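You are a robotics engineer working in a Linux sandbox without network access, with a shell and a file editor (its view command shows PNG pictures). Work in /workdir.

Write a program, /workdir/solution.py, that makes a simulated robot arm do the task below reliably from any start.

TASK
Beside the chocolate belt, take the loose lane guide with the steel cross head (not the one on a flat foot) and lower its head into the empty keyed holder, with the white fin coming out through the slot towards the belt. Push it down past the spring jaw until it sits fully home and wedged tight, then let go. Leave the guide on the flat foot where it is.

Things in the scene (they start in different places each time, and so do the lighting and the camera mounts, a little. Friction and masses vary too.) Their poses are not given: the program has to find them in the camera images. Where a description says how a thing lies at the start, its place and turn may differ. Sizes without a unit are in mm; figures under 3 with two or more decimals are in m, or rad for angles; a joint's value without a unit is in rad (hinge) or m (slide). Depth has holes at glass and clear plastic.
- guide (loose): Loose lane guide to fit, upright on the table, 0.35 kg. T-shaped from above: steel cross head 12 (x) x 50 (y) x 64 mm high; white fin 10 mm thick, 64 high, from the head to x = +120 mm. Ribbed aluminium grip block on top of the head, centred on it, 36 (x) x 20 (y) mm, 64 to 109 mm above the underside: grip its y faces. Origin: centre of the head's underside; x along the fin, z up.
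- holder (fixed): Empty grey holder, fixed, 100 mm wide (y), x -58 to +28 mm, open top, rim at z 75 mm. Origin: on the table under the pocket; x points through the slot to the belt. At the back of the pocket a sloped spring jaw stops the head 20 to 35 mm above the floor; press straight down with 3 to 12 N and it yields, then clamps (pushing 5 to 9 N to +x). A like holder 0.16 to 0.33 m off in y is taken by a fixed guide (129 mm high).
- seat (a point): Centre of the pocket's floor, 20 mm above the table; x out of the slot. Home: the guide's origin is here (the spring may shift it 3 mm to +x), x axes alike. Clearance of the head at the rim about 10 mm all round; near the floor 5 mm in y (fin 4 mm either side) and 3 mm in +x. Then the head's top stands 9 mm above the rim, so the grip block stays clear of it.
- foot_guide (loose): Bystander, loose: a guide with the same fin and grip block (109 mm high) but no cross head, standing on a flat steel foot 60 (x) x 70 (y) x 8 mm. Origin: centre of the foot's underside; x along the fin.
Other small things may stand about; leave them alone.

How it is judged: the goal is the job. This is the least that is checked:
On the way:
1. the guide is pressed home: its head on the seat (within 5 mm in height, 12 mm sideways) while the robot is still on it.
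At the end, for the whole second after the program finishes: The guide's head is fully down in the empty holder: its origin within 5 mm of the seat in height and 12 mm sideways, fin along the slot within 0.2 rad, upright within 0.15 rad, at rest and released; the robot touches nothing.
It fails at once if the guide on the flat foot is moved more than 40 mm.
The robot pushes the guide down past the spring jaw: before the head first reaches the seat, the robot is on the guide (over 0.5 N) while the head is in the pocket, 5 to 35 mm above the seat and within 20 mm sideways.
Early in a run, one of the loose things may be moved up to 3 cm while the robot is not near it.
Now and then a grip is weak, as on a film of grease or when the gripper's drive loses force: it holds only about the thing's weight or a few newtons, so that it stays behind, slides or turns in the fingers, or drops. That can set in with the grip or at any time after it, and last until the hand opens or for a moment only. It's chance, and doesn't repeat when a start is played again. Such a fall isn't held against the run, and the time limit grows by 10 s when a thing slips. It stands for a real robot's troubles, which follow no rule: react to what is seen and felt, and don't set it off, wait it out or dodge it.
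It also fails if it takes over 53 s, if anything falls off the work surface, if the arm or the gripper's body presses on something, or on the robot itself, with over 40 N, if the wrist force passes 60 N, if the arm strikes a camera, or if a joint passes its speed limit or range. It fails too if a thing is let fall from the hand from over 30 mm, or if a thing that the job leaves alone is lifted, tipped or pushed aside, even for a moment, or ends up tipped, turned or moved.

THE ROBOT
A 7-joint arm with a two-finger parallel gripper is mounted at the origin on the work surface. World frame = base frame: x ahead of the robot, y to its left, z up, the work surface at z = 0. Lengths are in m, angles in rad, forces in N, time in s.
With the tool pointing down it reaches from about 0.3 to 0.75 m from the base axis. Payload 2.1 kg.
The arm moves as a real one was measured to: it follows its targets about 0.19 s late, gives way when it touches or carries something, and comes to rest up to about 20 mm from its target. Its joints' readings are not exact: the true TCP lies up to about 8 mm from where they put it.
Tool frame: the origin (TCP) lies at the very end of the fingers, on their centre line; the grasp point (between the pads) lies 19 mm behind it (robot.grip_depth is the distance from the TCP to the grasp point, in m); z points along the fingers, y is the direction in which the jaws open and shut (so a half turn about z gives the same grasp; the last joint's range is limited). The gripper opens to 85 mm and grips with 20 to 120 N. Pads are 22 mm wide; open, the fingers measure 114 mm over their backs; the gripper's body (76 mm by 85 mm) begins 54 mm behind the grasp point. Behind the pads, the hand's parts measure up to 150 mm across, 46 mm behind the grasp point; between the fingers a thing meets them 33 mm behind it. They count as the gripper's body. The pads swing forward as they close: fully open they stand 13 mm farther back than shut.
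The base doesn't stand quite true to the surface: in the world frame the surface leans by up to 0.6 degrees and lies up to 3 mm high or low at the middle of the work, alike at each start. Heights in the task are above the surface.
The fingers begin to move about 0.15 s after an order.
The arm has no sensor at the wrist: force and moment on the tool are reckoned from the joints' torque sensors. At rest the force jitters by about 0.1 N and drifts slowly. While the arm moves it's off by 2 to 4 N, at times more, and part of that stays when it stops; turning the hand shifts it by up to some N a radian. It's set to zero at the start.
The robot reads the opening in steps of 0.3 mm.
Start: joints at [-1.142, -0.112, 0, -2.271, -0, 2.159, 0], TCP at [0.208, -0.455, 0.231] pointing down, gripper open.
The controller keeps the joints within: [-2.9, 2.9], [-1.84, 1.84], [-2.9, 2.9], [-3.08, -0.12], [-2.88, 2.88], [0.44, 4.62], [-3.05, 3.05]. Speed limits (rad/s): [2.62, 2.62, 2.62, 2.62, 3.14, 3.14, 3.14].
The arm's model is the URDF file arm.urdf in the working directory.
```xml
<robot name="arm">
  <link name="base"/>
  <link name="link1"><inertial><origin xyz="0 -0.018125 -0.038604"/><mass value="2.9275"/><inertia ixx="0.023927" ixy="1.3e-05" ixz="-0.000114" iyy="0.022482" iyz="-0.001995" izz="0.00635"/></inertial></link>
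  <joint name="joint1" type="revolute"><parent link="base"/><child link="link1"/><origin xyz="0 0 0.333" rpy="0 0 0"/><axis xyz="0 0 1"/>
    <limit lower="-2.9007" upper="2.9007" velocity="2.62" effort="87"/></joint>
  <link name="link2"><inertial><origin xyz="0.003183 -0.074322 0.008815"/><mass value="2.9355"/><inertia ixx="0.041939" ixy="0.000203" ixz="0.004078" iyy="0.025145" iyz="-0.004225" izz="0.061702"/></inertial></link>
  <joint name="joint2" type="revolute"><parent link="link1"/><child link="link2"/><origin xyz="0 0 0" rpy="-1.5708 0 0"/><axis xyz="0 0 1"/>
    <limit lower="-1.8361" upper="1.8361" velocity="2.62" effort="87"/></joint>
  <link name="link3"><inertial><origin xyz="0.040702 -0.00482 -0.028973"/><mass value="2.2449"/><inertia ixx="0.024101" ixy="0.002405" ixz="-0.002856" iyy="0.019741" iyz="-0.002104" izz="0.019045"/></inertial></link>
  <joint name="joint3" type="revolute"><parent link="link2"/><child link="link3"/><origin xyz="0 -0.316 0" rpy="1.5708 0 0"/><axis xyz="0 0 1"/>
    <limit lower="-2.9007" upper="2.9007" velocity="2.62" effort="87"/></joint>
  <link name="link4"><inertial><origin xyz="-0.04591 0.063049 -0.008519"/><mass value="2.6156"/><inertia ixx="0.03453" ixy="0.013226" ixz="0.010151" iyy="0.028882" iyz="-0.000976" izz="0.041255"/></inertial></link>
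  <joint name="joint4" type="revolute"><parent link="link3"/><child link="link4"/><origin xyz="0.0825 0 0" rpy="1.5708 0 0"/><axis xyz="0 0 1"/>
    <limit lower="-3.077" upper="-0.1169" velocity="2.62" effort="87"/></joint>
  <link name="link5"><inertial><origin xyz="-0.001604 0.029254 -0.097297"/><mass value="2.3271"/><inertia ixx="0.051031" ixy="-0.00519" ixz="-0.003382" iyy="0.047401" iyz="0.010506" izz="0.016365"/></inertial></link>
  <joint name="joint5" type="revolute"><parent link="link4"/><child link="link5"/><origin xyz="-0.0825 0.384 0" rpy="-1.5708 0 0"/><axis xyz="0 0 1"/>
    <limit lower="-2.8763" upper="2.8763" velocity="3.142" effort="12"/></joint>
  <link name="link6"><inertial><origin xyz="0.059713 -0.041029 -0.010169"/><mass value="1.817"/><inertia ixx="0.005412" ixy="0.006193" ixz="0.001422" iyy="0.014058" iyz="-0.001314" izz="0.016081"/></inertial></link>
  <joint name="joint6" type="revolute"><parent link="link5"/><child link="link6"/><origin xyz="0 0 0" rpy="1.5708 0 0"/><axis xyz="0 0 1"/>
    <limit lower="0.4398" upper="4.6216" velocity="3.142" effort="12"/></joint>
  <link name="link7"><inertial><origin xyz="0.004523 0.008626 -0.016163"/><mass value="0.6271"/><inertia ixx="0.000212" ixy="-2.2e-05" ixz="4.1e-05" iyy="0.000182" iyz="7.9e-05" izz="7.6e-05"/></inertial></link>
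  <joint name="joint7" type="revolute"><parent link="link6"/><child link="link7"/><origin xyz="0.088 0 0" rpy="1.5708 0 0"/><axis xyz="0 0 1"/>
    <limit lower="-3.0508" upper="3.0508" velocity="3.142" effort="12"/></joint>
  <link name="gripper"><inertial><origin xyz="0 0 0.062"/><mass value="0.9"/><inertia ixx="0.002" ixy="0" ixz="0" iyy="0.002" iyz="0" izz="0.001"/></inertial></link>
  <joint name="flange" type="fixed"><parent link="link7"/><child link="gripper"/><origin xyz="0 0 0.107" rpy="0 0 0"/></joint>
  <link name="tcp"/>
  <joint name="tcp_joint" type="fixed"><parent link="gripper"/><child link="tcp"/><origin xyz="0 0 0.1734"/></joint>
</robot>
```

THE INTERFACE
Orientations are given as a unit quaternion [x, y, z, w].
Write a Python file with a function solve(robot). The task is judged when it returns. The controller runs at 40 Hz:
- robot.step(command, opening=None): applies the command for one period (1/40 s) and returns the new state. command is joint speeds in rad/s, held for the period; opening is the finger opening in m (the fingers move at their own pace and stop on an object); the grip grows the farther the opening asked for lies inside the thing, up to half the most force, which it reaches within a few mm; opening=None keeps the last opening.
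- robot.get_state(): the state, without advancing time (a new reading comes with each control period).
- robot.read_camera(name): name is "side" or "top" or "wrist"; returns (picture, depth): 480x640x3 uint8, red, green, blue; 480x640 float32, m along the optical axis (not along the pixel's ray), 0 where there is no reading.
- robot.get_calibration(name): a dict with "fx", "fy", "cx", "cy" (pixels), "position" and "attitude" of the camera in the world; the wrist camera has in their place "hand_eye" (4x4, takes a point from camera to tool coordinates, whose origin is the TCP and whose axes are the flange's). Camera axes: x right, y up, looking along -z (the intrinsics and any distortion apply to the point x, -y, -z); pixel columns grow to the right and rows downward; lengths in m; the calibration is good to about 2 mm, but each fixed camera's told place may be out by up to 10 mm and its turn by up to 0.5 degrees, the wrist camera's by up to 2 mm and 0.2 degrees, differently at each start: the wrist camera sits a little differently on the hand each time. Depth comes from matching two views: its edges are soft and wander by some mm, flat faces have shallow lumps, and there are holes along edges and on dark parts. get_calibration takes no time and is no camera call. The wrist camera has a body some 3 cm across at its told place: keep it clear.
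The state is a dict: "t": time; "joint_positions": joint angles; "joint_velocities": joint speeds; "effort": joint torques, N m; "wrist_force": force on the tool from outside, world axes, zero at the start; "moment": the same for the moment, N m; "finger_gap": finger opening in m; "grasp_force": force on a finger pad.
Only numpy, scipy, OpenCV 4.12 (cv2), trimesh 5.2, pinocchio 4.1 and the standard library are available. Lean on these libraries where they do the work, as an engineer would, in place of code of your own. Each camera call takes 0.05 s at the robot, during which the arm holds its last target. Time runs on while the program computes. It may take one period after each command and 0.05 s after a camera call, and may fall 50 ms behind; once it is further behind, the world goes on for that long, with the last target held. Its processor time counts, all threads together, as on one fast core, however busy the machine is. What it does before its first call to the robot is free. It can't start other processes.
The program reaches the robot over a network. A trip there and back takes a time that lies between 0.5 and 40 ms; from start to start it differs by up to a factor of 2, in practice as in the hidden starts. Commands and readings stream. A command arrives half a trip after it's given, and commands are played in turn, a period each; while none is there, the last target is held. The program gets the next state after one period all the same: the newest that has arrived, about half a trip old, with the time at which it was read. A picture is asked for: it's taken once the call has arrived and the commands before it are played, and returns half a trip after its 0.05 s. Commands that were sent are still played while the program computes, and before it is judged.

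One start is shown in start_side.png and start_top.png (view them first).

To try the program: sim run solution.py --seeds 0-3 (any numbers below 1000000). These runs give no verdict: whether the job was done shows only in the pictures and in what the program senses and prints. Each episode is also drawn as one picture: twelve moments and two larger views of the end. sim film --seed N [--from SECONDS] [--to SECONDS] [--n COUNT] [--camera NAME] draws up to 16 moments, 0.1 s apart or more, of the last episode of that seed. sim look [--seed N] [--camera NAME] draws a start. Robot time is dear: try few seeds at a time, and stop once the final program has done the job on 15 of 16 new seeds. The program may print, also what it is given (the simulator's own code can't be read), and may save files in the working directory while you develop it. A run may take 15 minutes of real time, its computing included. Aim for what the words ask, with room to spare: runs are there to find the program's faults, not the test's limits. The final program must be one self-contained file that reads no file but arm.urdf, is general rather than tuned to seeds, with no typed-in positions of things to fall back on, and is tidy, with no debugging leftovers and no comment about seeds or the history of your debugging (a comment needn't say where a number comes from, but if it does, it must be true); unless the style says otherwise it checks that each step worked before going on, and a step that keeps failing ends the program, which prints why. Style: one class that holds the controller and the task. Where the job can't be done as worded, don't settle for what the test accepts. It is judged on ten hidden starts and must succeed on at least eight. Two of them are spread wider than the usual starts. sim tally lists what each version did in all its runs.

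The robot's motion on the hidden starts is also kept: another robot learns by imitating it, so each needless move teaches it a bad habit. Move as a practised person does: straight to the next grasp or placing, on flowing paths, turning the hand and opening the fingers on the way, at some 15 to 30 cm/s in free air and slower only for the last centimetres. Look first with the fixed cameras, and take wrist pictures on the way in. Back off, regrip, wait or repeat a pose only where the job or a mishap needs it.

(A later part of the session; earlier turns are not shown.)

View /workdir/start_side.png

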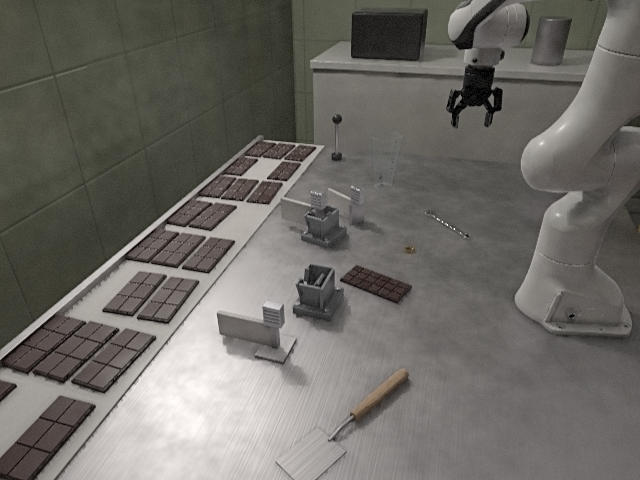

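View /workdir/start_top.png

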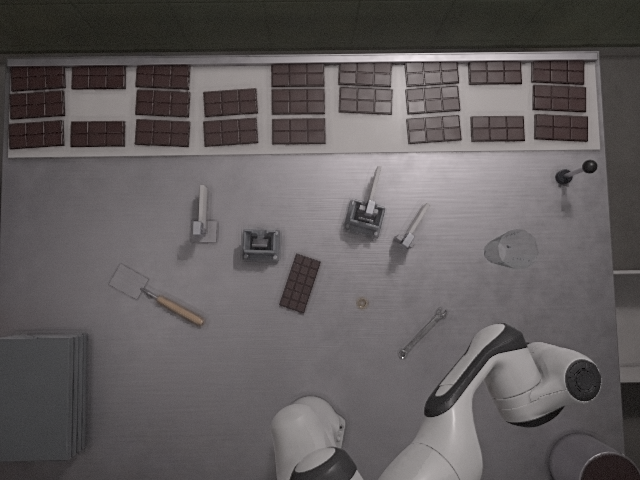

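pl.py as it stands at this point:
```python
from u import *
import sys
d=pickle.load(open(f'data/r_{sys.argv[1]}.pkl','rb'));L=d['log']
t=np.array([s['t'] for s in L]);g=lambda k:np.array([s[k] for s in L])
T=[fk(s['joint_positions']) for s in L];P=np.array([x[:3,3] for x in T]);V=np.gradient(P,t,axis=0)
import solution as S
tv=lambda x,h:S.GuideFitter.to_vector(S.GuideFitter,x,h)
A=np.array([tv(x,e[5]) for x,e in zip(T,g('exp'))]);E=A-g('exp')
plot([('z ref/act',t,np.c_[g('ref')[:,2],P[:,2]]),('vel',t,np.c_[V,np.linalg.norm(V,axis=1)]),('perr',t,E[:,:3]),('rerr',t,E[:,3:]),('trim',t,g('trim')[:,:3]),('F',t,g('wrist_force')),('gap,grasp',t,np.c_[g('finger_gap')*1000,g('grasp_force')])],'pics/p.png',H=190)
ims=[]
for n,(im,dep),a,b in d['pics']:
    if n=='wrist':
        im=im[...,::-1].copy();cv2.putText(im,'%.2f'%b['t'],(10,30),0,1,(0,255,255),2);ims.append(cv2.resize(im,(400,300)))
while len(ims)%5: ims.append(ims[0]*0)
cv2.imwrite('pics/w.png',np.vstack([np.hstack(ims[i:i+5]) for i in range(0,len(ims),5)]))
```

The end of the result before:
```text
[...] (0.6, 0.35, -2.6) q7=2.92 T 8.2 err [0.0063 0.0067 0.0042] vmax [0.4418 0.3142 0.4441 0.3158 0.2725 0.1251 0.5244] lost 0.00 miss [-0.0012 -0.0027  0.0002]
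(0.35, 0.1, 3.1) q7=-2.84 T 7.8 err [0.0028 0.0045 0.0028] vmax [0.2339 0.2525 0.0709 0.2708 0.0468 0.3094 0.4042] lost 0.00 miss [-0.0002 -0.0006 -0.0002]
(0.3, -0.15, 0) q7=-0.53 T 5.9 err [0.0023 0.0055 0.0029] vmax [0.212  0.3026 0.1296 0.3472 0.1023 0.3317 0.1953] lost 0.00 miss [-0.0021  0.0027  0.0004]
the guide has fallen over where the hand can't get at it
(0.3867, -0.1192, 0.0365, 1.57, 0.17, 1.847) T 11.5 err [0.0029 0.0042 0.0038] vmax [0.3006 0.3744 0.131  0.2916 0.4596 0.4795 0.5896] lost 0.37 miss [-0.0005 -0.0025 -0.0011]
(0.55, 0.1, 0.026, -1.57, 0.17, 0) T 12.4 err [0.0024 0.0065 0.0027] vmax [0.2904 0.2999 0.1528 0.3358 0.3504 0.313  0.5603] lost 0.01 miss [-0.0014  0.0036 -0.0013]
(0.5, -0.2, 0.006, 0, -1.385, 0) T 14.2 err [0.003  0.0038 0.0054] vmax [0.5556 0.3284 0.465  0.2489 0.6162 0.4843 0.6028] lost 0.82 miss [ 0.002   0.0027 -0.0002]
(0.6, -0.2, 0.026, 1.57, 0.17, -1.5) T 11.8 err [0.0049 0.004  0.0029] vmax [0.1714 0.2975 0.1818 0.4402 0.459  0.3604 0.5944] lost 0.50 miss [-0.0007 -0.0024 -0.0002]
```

```bash
cd /workdir; (cat solution.py harness.py fault.py; echo "PLAN={'629b':('drop',.6),'57b6':('drop',1.4),'c2fe':('drop',.55)}") > dev.py; sim run dev.py --seeds 3-5 > o.txt; grep -Ev "find_holder|survey|between_fingers True|sight_guide True|close_on True|release" o.txt | cut -c1-170;  cat solution.py harness.py > dev.py; sim run dev.py --seeds 11-16 > o2.txt; grep -Ev "find_holder True|between_fingers True|sight_guide True|close_on True|release|drawn|printed" o2.txt | cut -c1-170
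```

```text
seed 3: ran (32.55 s, 2.39 s of it while the program computed)
  peaks (forces smoothed over 0.04 s; joint_speed as a share of its limit): {'wrist_N': 16.19, 'joint_speed': 0.65}
  printed:
    4.75 approach True 379ms (0.0559, 0.0)
    5.20 grip True 40ms (0.0195, 58.8)
    5.81 FAULT drop [0.5695 0.3758 0.1496]
    6.01 carry False 101ms (0.0219, 0.0)
    6.14 sight_between_fingers False 37ms [ 0.0012  0.      0.0715  0.     -0.0025  0.    ]
    6.14 set_down False 41ms (0.0225, 0.0)
    Try 1: the guide slipped or would not go home.
    7.58 find_fallen True 249ms [ 0.629   0.2482  0.0124  0.1112 -1.38   -2.3879]
    19.19 press False 38ms (np.float64(11.0), np.float64(13.0), array([ 0.0013, -0.002 ,  0.0039, -0.0104, -0.003 , -0.0155]))
    19.19 touch_down True 387ms [ 0.0013 -0.002   0.0039 -0.0104 -0.003  -0.0155]
    20.42 stand_up True 2690ms (0.0559, 0.0)
    20.42 recover False 3117ms (0.0559, 0.0)
    24.70 approach True 421ms (0.0559, 0.0)
    25.15 grip True 45ms (0.0195, 58.6)
    27.94 carry True 435ms (0.0195, 58.6)
    29.79 press False 97ms (np.float64(17.3), np.float64(11.2), array([-0.0011, -0.002 ,  0.0004, -0.0048, -0.    , -0.005 ]))
    29.93 is_home True 0ms [0.0022 0.0008 0.0001 0.0037 0.0005 0.006 ]
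    29.93 insert True 305ms (0.0195, 61.4)
    31.23 is_home True 0ms [ 0.0024  0.001   0.     -0.008   0.0013 -0.0002]
    log 629b
seed 4: ran (7.62 s, 0.37 s of it while the program computed)
  peaks (forces smoothed over 0.04 s; joint_speed as a share of its limit): {'wrist_N': 5.99, 'joint_speed': 0.23}
  printed:
    2.38 approach True 206ms (0.0559, 0.0)
    2.83 grip True 36ms (0.0195, 58.7)
    4.24 FAULT drop [ 0.527  -0.1528  0.2309]
    4.44 carry False 194ms (0.0219, 0.0)
    4.57 sight_between_fingers False 33ms [-0.001   0.      0.0709  0.     -0.0012  0.    ]
    4.57 set_down False 37ms (0.0237, 0.0)
    Try 1: the guide slipped or would not go home.
    6.04 find_fallen True 251ms [ 0.5188  0.0647  0.027  -1.5781  0.1538 -0.6614]
    Stopped: the guide has fallen over where the hand can't get at it
    log 57b6
seed 5: ran (25.71 s, 0.45 s of it while the program computed)
  peaks (forces smoothed over 0.04 s; joint_speed as a share of its limit): {'wrist_N': 14.2, 'joint_speed': 0.67}
  printed:
    4.22 approach True 343ms (0.0559, 0.0)
    4.64 grip True 37ms (0.0195, 53.7)
    5.21 FAULT drop [0.5751 0.2166 0.1417]
    5.38 carry False 97ms (0.0198, 19.3)
    5.61 touch_down False 11ms [-0.001  -0.0028 -0.1281 -0.0025  0.0151 -0.0054]
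    5.61 set_down False 49ms (0.0116, 0.0)
    Try 1: the guide slipped or would not go home.
    7.14 find_fallen True 233ms [ 0.5174  0.1244  0.0293 -1.5794  0.1536 -0.2874]
    14.88 press False 34ms (np.float64(11.9), np.float64(7.6), array([ 0.0023, -0.0006,  0.0015, -0.0012, -0.0075, -0.0039]))
    14.88 touch_down True 242ms [ 0.0023 -0.0006  0.0015 -0.0012 -0.0075 -0.0039]
    15.96 stand_up True 680ms (0.0559, 0.0)
    15.96 recover False 1045ms (0.0559, 0.0)
    16.75 sight_guide False 23ms (array([ 0.5738,  0.2218,  0.0017, -0.0041, -0.0152, -0.2049]), array([ 0.0028,  0.0247, -0.0262, -0.5652,  0.1154, -1.0856]))
    18.49 approach True 262ms (0.0559, 0.0)
    18.92 grip True 38ms (0.0195, 50.6)
    21.30 carry True 365ms (0.0195, 59.1)
    23.02 press False 79ms (np.float64(15.0), np.float64(3.9), array([-0.0014, -0.0014, -0.0004, -0.0057,  0.0006, -0.0088]))
    23.14 is_home True 0ms [ 0.0023  0.0007 -0.0001  0.0054 -0.0003  0.0019]
    23.14 insert True 290ms (0.0195, 61.3)
    24.39 is_home True 0ms [ 0.0023  0.0003 -0.0003  0.0035 -0.0002 -0.0076]
    log c2fe
seed 3 drawn, picture: /workdir/pics/film_34_3.png
seed 4 drawn, picture: /workdir/pics/film_34_4.png
seed 5 drawn, picture: /workdir/pics/film_34_5.png
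3 run
seed 11: ran (14.35 s, 0.2 s of it while the program computed)
  peaks (forces smoothed over 0.04 s; joint_speed as a share of its limit): {'wrist_N': 16.85, 'joint_speed': 0.69}
    0.00 survey False 115ms (array([ 0.4713, -0.3133,  0.    ,  0.    , -0.    ,  2.4683]), array([ 0.4581,  0.1164,  0.    ,  0.    ,  0.    , -0.1592]))
    3.43 sight_guide False 22ms (array([ 0.4838, -0.3193,  0.0046,  0.0148,  0.0163,  2.4715]), array([-0.0014, -0.002 , -0.0278,  0.0074, -0.0039, -0.02  ]))
    3.66 approach True 278ms (0.0559, 0.0)
    4.11 grip True 36ms (0.0188, 59.4)
    4.62 carry False 73ms (0.0188, 57.9)
    5.88 press False 30ms (np.float64(9.7), np.float64(8.3), array([-0.0013,  0.0032,  0.0002,  0.0039,  0.0014,  0.0058]))
    5.88 touch_down True 69ms [-0.0013  0.0032  0.0002  0.0039  0.0014  0.0058]
    5.88 set_down True 102ms (0.0188, 59.5)
    6.88 loosen True 77ms (0.0559, 0.0)
    Try 1: the guide slipped or would not go home.
    7.33 grip True 28ms (0.0195, 66.1)
    9.78 carry True 281ms (0.0195, 64.5)
    11.57 press False 67ms (np.float64(15.2), np.float64(10.9), array([-0.0003,  0.0005, -0.0001,  0.0062, -0.0043,  0.013 ]))
    11.70 is_home True 0ms [ 0.0046 -0.0025  0.0001 -0.0115  0.0045 -0.0241]
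    11.70 insert True 235ms (0.0195, 65.5)
    13.02 is_home True 0ms [ 0.0018  0.0001 -0.      0.0003  0.0004 -0.0025]
    log dc8c
seed 12: ran (12.32 s, 0.18 s of it while the program computed)
  peaks (forces smoothed over 0.04 s; joint_speed as a share of its limit): {'wrist_N': 14.76, 'joint_speed': 0.35}
    0.00 survey False 101ms (array([ 0.5527,  0.4016,  0.    ,  0.    ,  0.    , -0.7549]), array([ 0.5055, -0.0608,  0.    ,  0.    ,  0.    , -0.1165]))
    4.80 approach True 361ms (0.0559, 0.0)
    5.25 grip True 34ms (0.0195, 58.7)
    7.74 carry True 340ms (0.0195, 59.3)
    9.55 press False 77ms (np.float64(16.0), np.float64(11.1), array([-0.0005,  0.0009,  0.0001,  0.0011,  0.0003, -0.0029]))
    9.68 is_home True 0ms [ 0.0022 -0.0023  0.0003 -0.0025  0.0002 -0.0018]
    9.68 insert True 263ms (0.0195, 62.2)
    10.98 is_home True 0ms [ 0.0021 -0.0016  0.0001 -0.0035  0.0012  0.0059]
    log c6b7
seed 13: ran (11.21 s, 0.2 s of it while the program computed)
  peaks (forces smoothed over 0.04 s; joint_speed as a share of its limit): {'wrist_N': 14.28, 'joint_speed': 0.31}
    0.00 survey False 121ms (array([ 0.5017,  0.2724,  0.    ,  0.    , -0.    ,  1.183 ]), array([ 0.5787, -0.0646,  0.    ,  0.    ,  0.    , -0.1235]))
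    4.18 approach True 325ms (0.0559, 0.0)
    4.63 grip True 34ms (0.0195, 58.5)
    6.58 carry True 267ms (0.0195, 58.7)
    8.45 press False 87ms (np.float64(15.5), np.float64(12.0), array([-0.0008,  0.0001,  0.0006,  0.0045,  0.0004,  0.0023]))
    8.58 is_home True 0ms [ 0.002  -0.0016 -0.0001 -0.0055 -0.0001 -0.002 ]
    8.58 insert True 280ms (0.0195, 61.9)
    9.88 is_home True 0ms [ 0.0039  0.0011 -0.0001 -0.001   0.003   0.0214]
    log c43f
seed 14: ran (19.52 s, 0.6 s of it while the program computed)
  peaks (forces smoothed over 0.04 s; joint_speed as a share of its limit): {'wrist_N': 24.08, 'joint_speed': 0.62}
    0.00 survey False 118ms (array([ 0.4712,  0.4866,  0.    ,  0.    ,  0.    , -1.8827]), array([ 0.4773, -0.005 ,  0.    ,  0.    , -0.    ,  0.1556]))
    5.03 approach True 350ms (0.0559, 0.0)
    5.47 grip True 34ms (0.0195, 59.3)
    8.00 carry True 329ms (0.0195, 59.3)
    9.90 press False 86ms (np.float64(15.9), np.float64(13.7), array([-0.001 , -0.0005,  0.0004,  0.0022,  0.0002, -0.006 ]))
    10.03 is_home True 0ms [ 0.0024 -0.0012 -0.     -0.0043 -0.0043  0.0063]
    10.03 insert True 275ms (0.0195, 62.3)
    11.34 is_home False 0ms [ 0.0079  0.0001  0.0001 -0.029  -0.0438  0.5107]
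    Try 1: the guide did not stay home.
    11.92 recover False 82ms (0.0559, 0.0)
    12.09 sight_guide False 53ms (array([ 0.4948, -0.0122,  0.0257, -0.0693, -0.1171,  0.7357]), array([-0.0046, -0.0021,  0.0072,  0.0371, -0.117 ,  0.5692]))
    12.60 sight_guide False 50ms (array([ 0.4948, -0.0122,  0.0257, -0.0693, -0.1171,  0.7357]), array([-0.0008, -0.0016, -0.0013,  0.0082, -0.0221,  0.1008]))
    13.43 sight_guide False 52ms (array([ 0.4831, -0.0167,  0.0247, -0.0284, -0.0077,  0.1736]), array([ 0.0006,  0.0019,  0.0002, -0.0105,  0.0246, -0.0972]))
    13.43 approach False 290ms (0.0559, 0.0)
    Try 2: the fingers could not be brought around the guide.
    14.03 recover False 82ms (0.0559, 0.0)
    14.99 approach True 203ms (0.0559, 0.0)
    15.44 grip True 36ms (0.0192, 58.8)
    16.69 press False 53ms (np.float64(17.7), np.float64(21.2), array([-0.0017,  0.0011,  0.0006,  0.0026, -0.0002,  0.009 ]))
    16.82 is_home True 0ms [ 0.0022 -0.0023 -0.0001 -0.0039 -0.0058  0.0115]
    16.82 insert True 148ms (0.0192, 62.0)
    18.19 is_home True 0ms [ 0.0017 -0.0004 -0.     -0.0026  0.0021 -0.0089]
    log d3ab
seed 15: ran (9.95 s, 0.15 s of it while the program computed)
  peaks (forces smoothed over 0.04 s; joint_speed as a share of its limit): {'wrist_N': 14.4, 'joint_speed': 0.3}
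    0.00 survey False 99ms (array([ 0.5347, -0.2862,  0.    ,  0.    ,  0.    , -1.5351]), array([ 0.6635,  0.0907,  0.    ,  0.    ,  0.    , -0.1245]))
    2.66 approach True 231ms (0.0559, 0.0)
    3.08 grip True 33ms (0.0195, 49.9)
    5.43 carry True 352ms (0.0192, 58.9)
    7.22 press False 79ms (np.float64(17.2), np.float64(9.9), array([ 0.0004,  0.0016,  0.0001,  0.0046, -0.0025,  0.0079]))
    7.35 is_home True 0ms [ 0.0018 -0.003   0.0002 -0.0056  0.0002 -0.013 ]
    7.35 insert True 266ms (0.0192, 61.9)
    8.63 is_home True 0ms [ 0.0027 -0.0038  0.0002 -0.0042  0.0038  0.004 ]
    log c228
seed 16: ran (16.84 s, 0.21 s of it while the program computed)
  peaks (forces smoothed over 0.04 s; joint_speed as a share of its limit): {'wrist_N': 19.37, 'joint_speed': 0.52}
    0.00 survey False 131ms (array([ 0.5851,  0.2229,  0.    ,  0.    , -0.    ,  0.8145]), array([ 0.5993, -0.2693,  0.    ,  0.    ,  0.    , -0.064 ]))
    7.08 sight_guide False 30ms (array([ 0.5901,  0.2076,  0.0057, -0.0213, -0.007 ,  0.8152]), array([-0.0001, -0.0005, -0.0003, -0.0037, -0.0001,  0.1189]))
    7.29 sight_guide False 27ms (array([ 0.5901,  0.2076,  0.0057, -0.0213, -0.007 ,  0.8152]), array([ 0.0002, -0.0001, -0.0001, -0.0047, -0.0011, -0.0161]))
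    7.49 sight_guide False 30ms (array([ 0.5901,  0.2076,  0.0057, -0.0213, -0.007 ,  0.8152]), array([ 0.0003,  0.    ,  0.0001, -0.0045, -0.0015, -0.0205]))
    7.49 approach False 625ms (0.0559, 0.0)
    Try 1: the fingers could not be brought around the guide.
    8.10 recover False 54ms (0.0559, 0.0)
    8.86 sight_guide False 30ms (array([ 0.5906,  0.211 ,  0.0056, -0.0187, -0.0058,  0.8267]), array([ 0.0051,  0.0005, -0.0254, -0.0005, -0.0005,  0.0099]))
    9.06 approach True 124ms (0.0559, 0.0)
    9.51 grip True 35ms (0.0192, 59.1)
    12.17 carry True 357ms (0.0192, 59.1)
    14.07 press False 92ms (np.float64(18.2), np.float64(13.0), array([-0.0012, -0.0016,  0.0005, -0.0068,  0.0004, -0.0028]))
    14.19 is_home True 0ms [0.002  0.0007 0.0003 0.0062 0.0015 0.0021]
    14.19 insert True 281ms (0.0192, 62.3)
    15.52 is_home True 0ms [ 0.0021  0.0017  0.0002  0.0043  0.0038 -0.0053]
    log 3c06
6 run
```

```bash
cd /workdir; for k in "11 dc8c" "14 d3ab" "16 3c06"; do set -- $k; python3 pl.py $2; cp pics/w.png pics/w$1.png;  sed -n "/^seed $1: ran/,/log $2/p" o2.txt | grep -E "sight_guide|fingers" | head -14| cut -c1-170; echo; done
```

View /workdir/pics/w11.png

View /workdir/pics/w14.png

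View /workdir/pics/w16.png

```text
    2.19 sight_guide True 22ms (array([ 0.4842, -0.3184,  0.0034,  0.0151,  0.0115,  2.4774]), array([ 0.0789,  0.044 , -0.0801,  0.0034,  0.0012,  1.0914]))
    2.85 sight_guide True 22ms (array([ 0.4838, -0.3193,  0.0046,  0.0148,  0.0163,  2.4715]), array([ 0.0089,  0.0038, -0.0423, -0.0024, -0.0004,  0.1273]))
    3.43 sight_guide False 22ms (array([ 0.4838, -0.3193,  0.0046,  0.0148,  0.0163,  2.4715]), array([-0.0014, -0.002 , -0.0278,  0.0074, -0.0039, -0.02  ]))
    4.62 sight_between_fingers True 33ms [ 0.0158 -0.      0.0753  0.      0.0312  0.    ]
    4.75 sight_between_fingers True 29ms [0.026  0.     0.0749 0.     0.0065 0.    ]
    6.53 sight_between_fingers True 23ms ('free', array([ 0.4879, -0.3185,  0.0042,  0.0019,  0.0401,  2.452 ]))
    7.84 sight_between_fingers True 17ms [-0.0019 -0.      0.0704  0.      0.0252  0.    ]
    8.30 sight_between_fingers True 19ms [-0.002  -0.      0.0704 -0.      0.0246  0.    ]
    8.76 sight_between_fingers True 17ms [-0.0021  0.      0.0704 -0.      0.0232  0.    ]
    9.22 sight_between_fingers True 18ms [-0.0022  0.      0.0704 -0.      0.0234  0.    ]
    9.45 sight_between_fingers True 16ms [-0.0021  0.      0.0704 -0.      0.0239  0.    ]
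    9.78 sight_between_fingers True 19ms [-0.0022  0.      0.0705 -0.      0.0248  0.    ]
    10.22 sight_between_fingers True 23ms [-0.0022  0.      0.0705 -0.      0.0228  0.    ]
    11.70 sight_between_fingers True 20ms [-0.0024  0.      0.0703 -0.      0.0215  0.    ]

    3.87 sight_guide True 20ms (array([ 0.503 ,  0.471 ,  0.0033,  0.0196,  0.0041, -1.8392]), array([ 0.0143,  0.0716, -0.0759, -0.0161,  0.0039, -0.0368]))
    4.25 sight_guide True 18ms (array([ 0.5035,  0.4693,  0.0036,  0.0206,  0.0061, -1.8358]), array([ 0.0038, -0.0014, -0.0174,  0.0029, -0.0096,  0.0264]))
    4.80 sight_guide True 20ms (array([ 0.5016,  0.4693,  0.0047,  0.0182,  0.0061, -1.8354]), array([-0.0024, -0.    , -0.0288,  0.011 ,  0.0175,  0.0087]))
    5.97 sight_between_fingers True 19ms [ 0.0003 -0.      0.0694 -0.     -0.0026  0.    ]
    6.42 sight_between_fingers True 18ms [ 0.0002 -0.      0.0694 -0.     -0.0023  0.    ]
    6.88 sight_between_fingers True 18ms [ 0.0002 -0.      0.0693  0.     -0.0019  0.    ]
    7.33 sight_between_fingers True 20ms [ 0.0001 -0.      0.0694  0.     -0.0019  0.    ]
    7.64 sight_between_fingers True 18ms [-0.     -0.      0.0693  0.     -0.0046  0.    ]
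    8.00 sight_between_fingers True 19ms [ 0.     -0.      0.0693  0.     -0.0025  0.    ]
    8.40 sight_between_fingers True 19ms [ 0.     -0.      0.0692  0.     -0.0026  0.    ]
    10.03 sight_between_fingers True 21ms [ 0.0003 -0.      0.0692  0.      0.0006  0.    ]
    11.22 sight_guide True 75ms (array([ 0.4892, -0.0152,  0.0242, -0.0473, -0.0456,  0.6715]), array([ 0.0007, -0.0012, -0.0021, -0.0033, -0.0003, -0.0055]))
    12.09 sight_guide False 53ms (array([ 0.4948, -0.0122,  0.0257, -0.0693, -0.1171,  0.7357]), array([-0.0046, -0.0021,  0.0072,  0.0371, -0.117 ,  0.5692]))
    12.60 sight_guide False 50ms (array([ 0.4948, -0.0122,  0.0257, -0.0693, -0.1171,  0.7357]), array([-0.0008, -0.0016, -0.0013,  0.0082, -0.0221,  0.1008]))

    3.12 sight_guide True 24ms (array([ 0.5891,  0.2066,  0.0045,  0.0192, -0.0068, -1.8201]), array([ 0.0363,  0.065 , -0.0679, -0.0083,  0.004 ,  0.1894]))
    5.11 sight_guide True 22ms (array([ 0.5901,  0.2076,  0.0057, -0.0213, -0.007 ,  0.8152]), array([ 0.0004, -0.0001,  0.0009,  0.0044, -0.0044, -0.117 ]))
    7.08 sight_guide False 30ms (array([ 0.5901,  0.2076,  0.0057, -0.0213, -0.007 ,  0.8152]), array([-0.0001, -0.0005, -0.0003, -0.0037, -0.0001,  0.1189]))
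    7.29 sight_guide False 27ms (array([ 0.5901,  0.2076,  0.0057, -0.0213, -0.007 ,  0.8152]), array([ 0.0002, -0.0001, -0.0001, -0.0047, -0.0011, -0.0161]))
    7.49 sight_guide False 30ms (array([ 0.5901,  0.2076,  0.0057, -0.0213, -0.007 ,  0.8152]), array([ 0.0003,  0.    ,  0.0001, -0.0045, -0.0015, -0.0205]))
    Try 1: the fingers could not be brought around the guide.
    8.22 sight_guide True 26ms (array([ 0.5906,  0.211 ,  0.0056, -0.0187, -0.0058,  0.8267]), array([ 0.0005,  0.0033, -0.0148, -0.0005,  0.0161, -0.0083]))
    8.86 sight_guide False 30ms (array([ 0.5906,  0.211 ,  0.0056, -0.0187, -0.0058,  0.8267]), array([ 0.0051,  0.0005, -0.0254, -0.0005, -0.0005,  0.0099]))
    10.01 sight_between_fingers True 21ms [ 0.0033 -0.      0.0737  0.      0.0014  0.    ]
    10.47 sight_between_fingers True 22ms [ 0.0032 -0.      0.0737  0.     -0.0007  0.    ]
    10.92 sight_between_fingers True 22ms [ 0.0033  0.      0.0737 -0.      0.0007  0.    ]
    11.37 sight_between_fingers True 20ms [ 0.0032  0.      0.0737 -0.     -0.0018  0.    ]
    11.89 sight_between_fingers True 19ms [ 0.0032  0.      0.0737 -0.     -0.0007  0.    ]
    12.17 sight_between_fingers True 21ms [ 0.0032  0.      0.0737 -0.     -0.0012  0.    ]
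```

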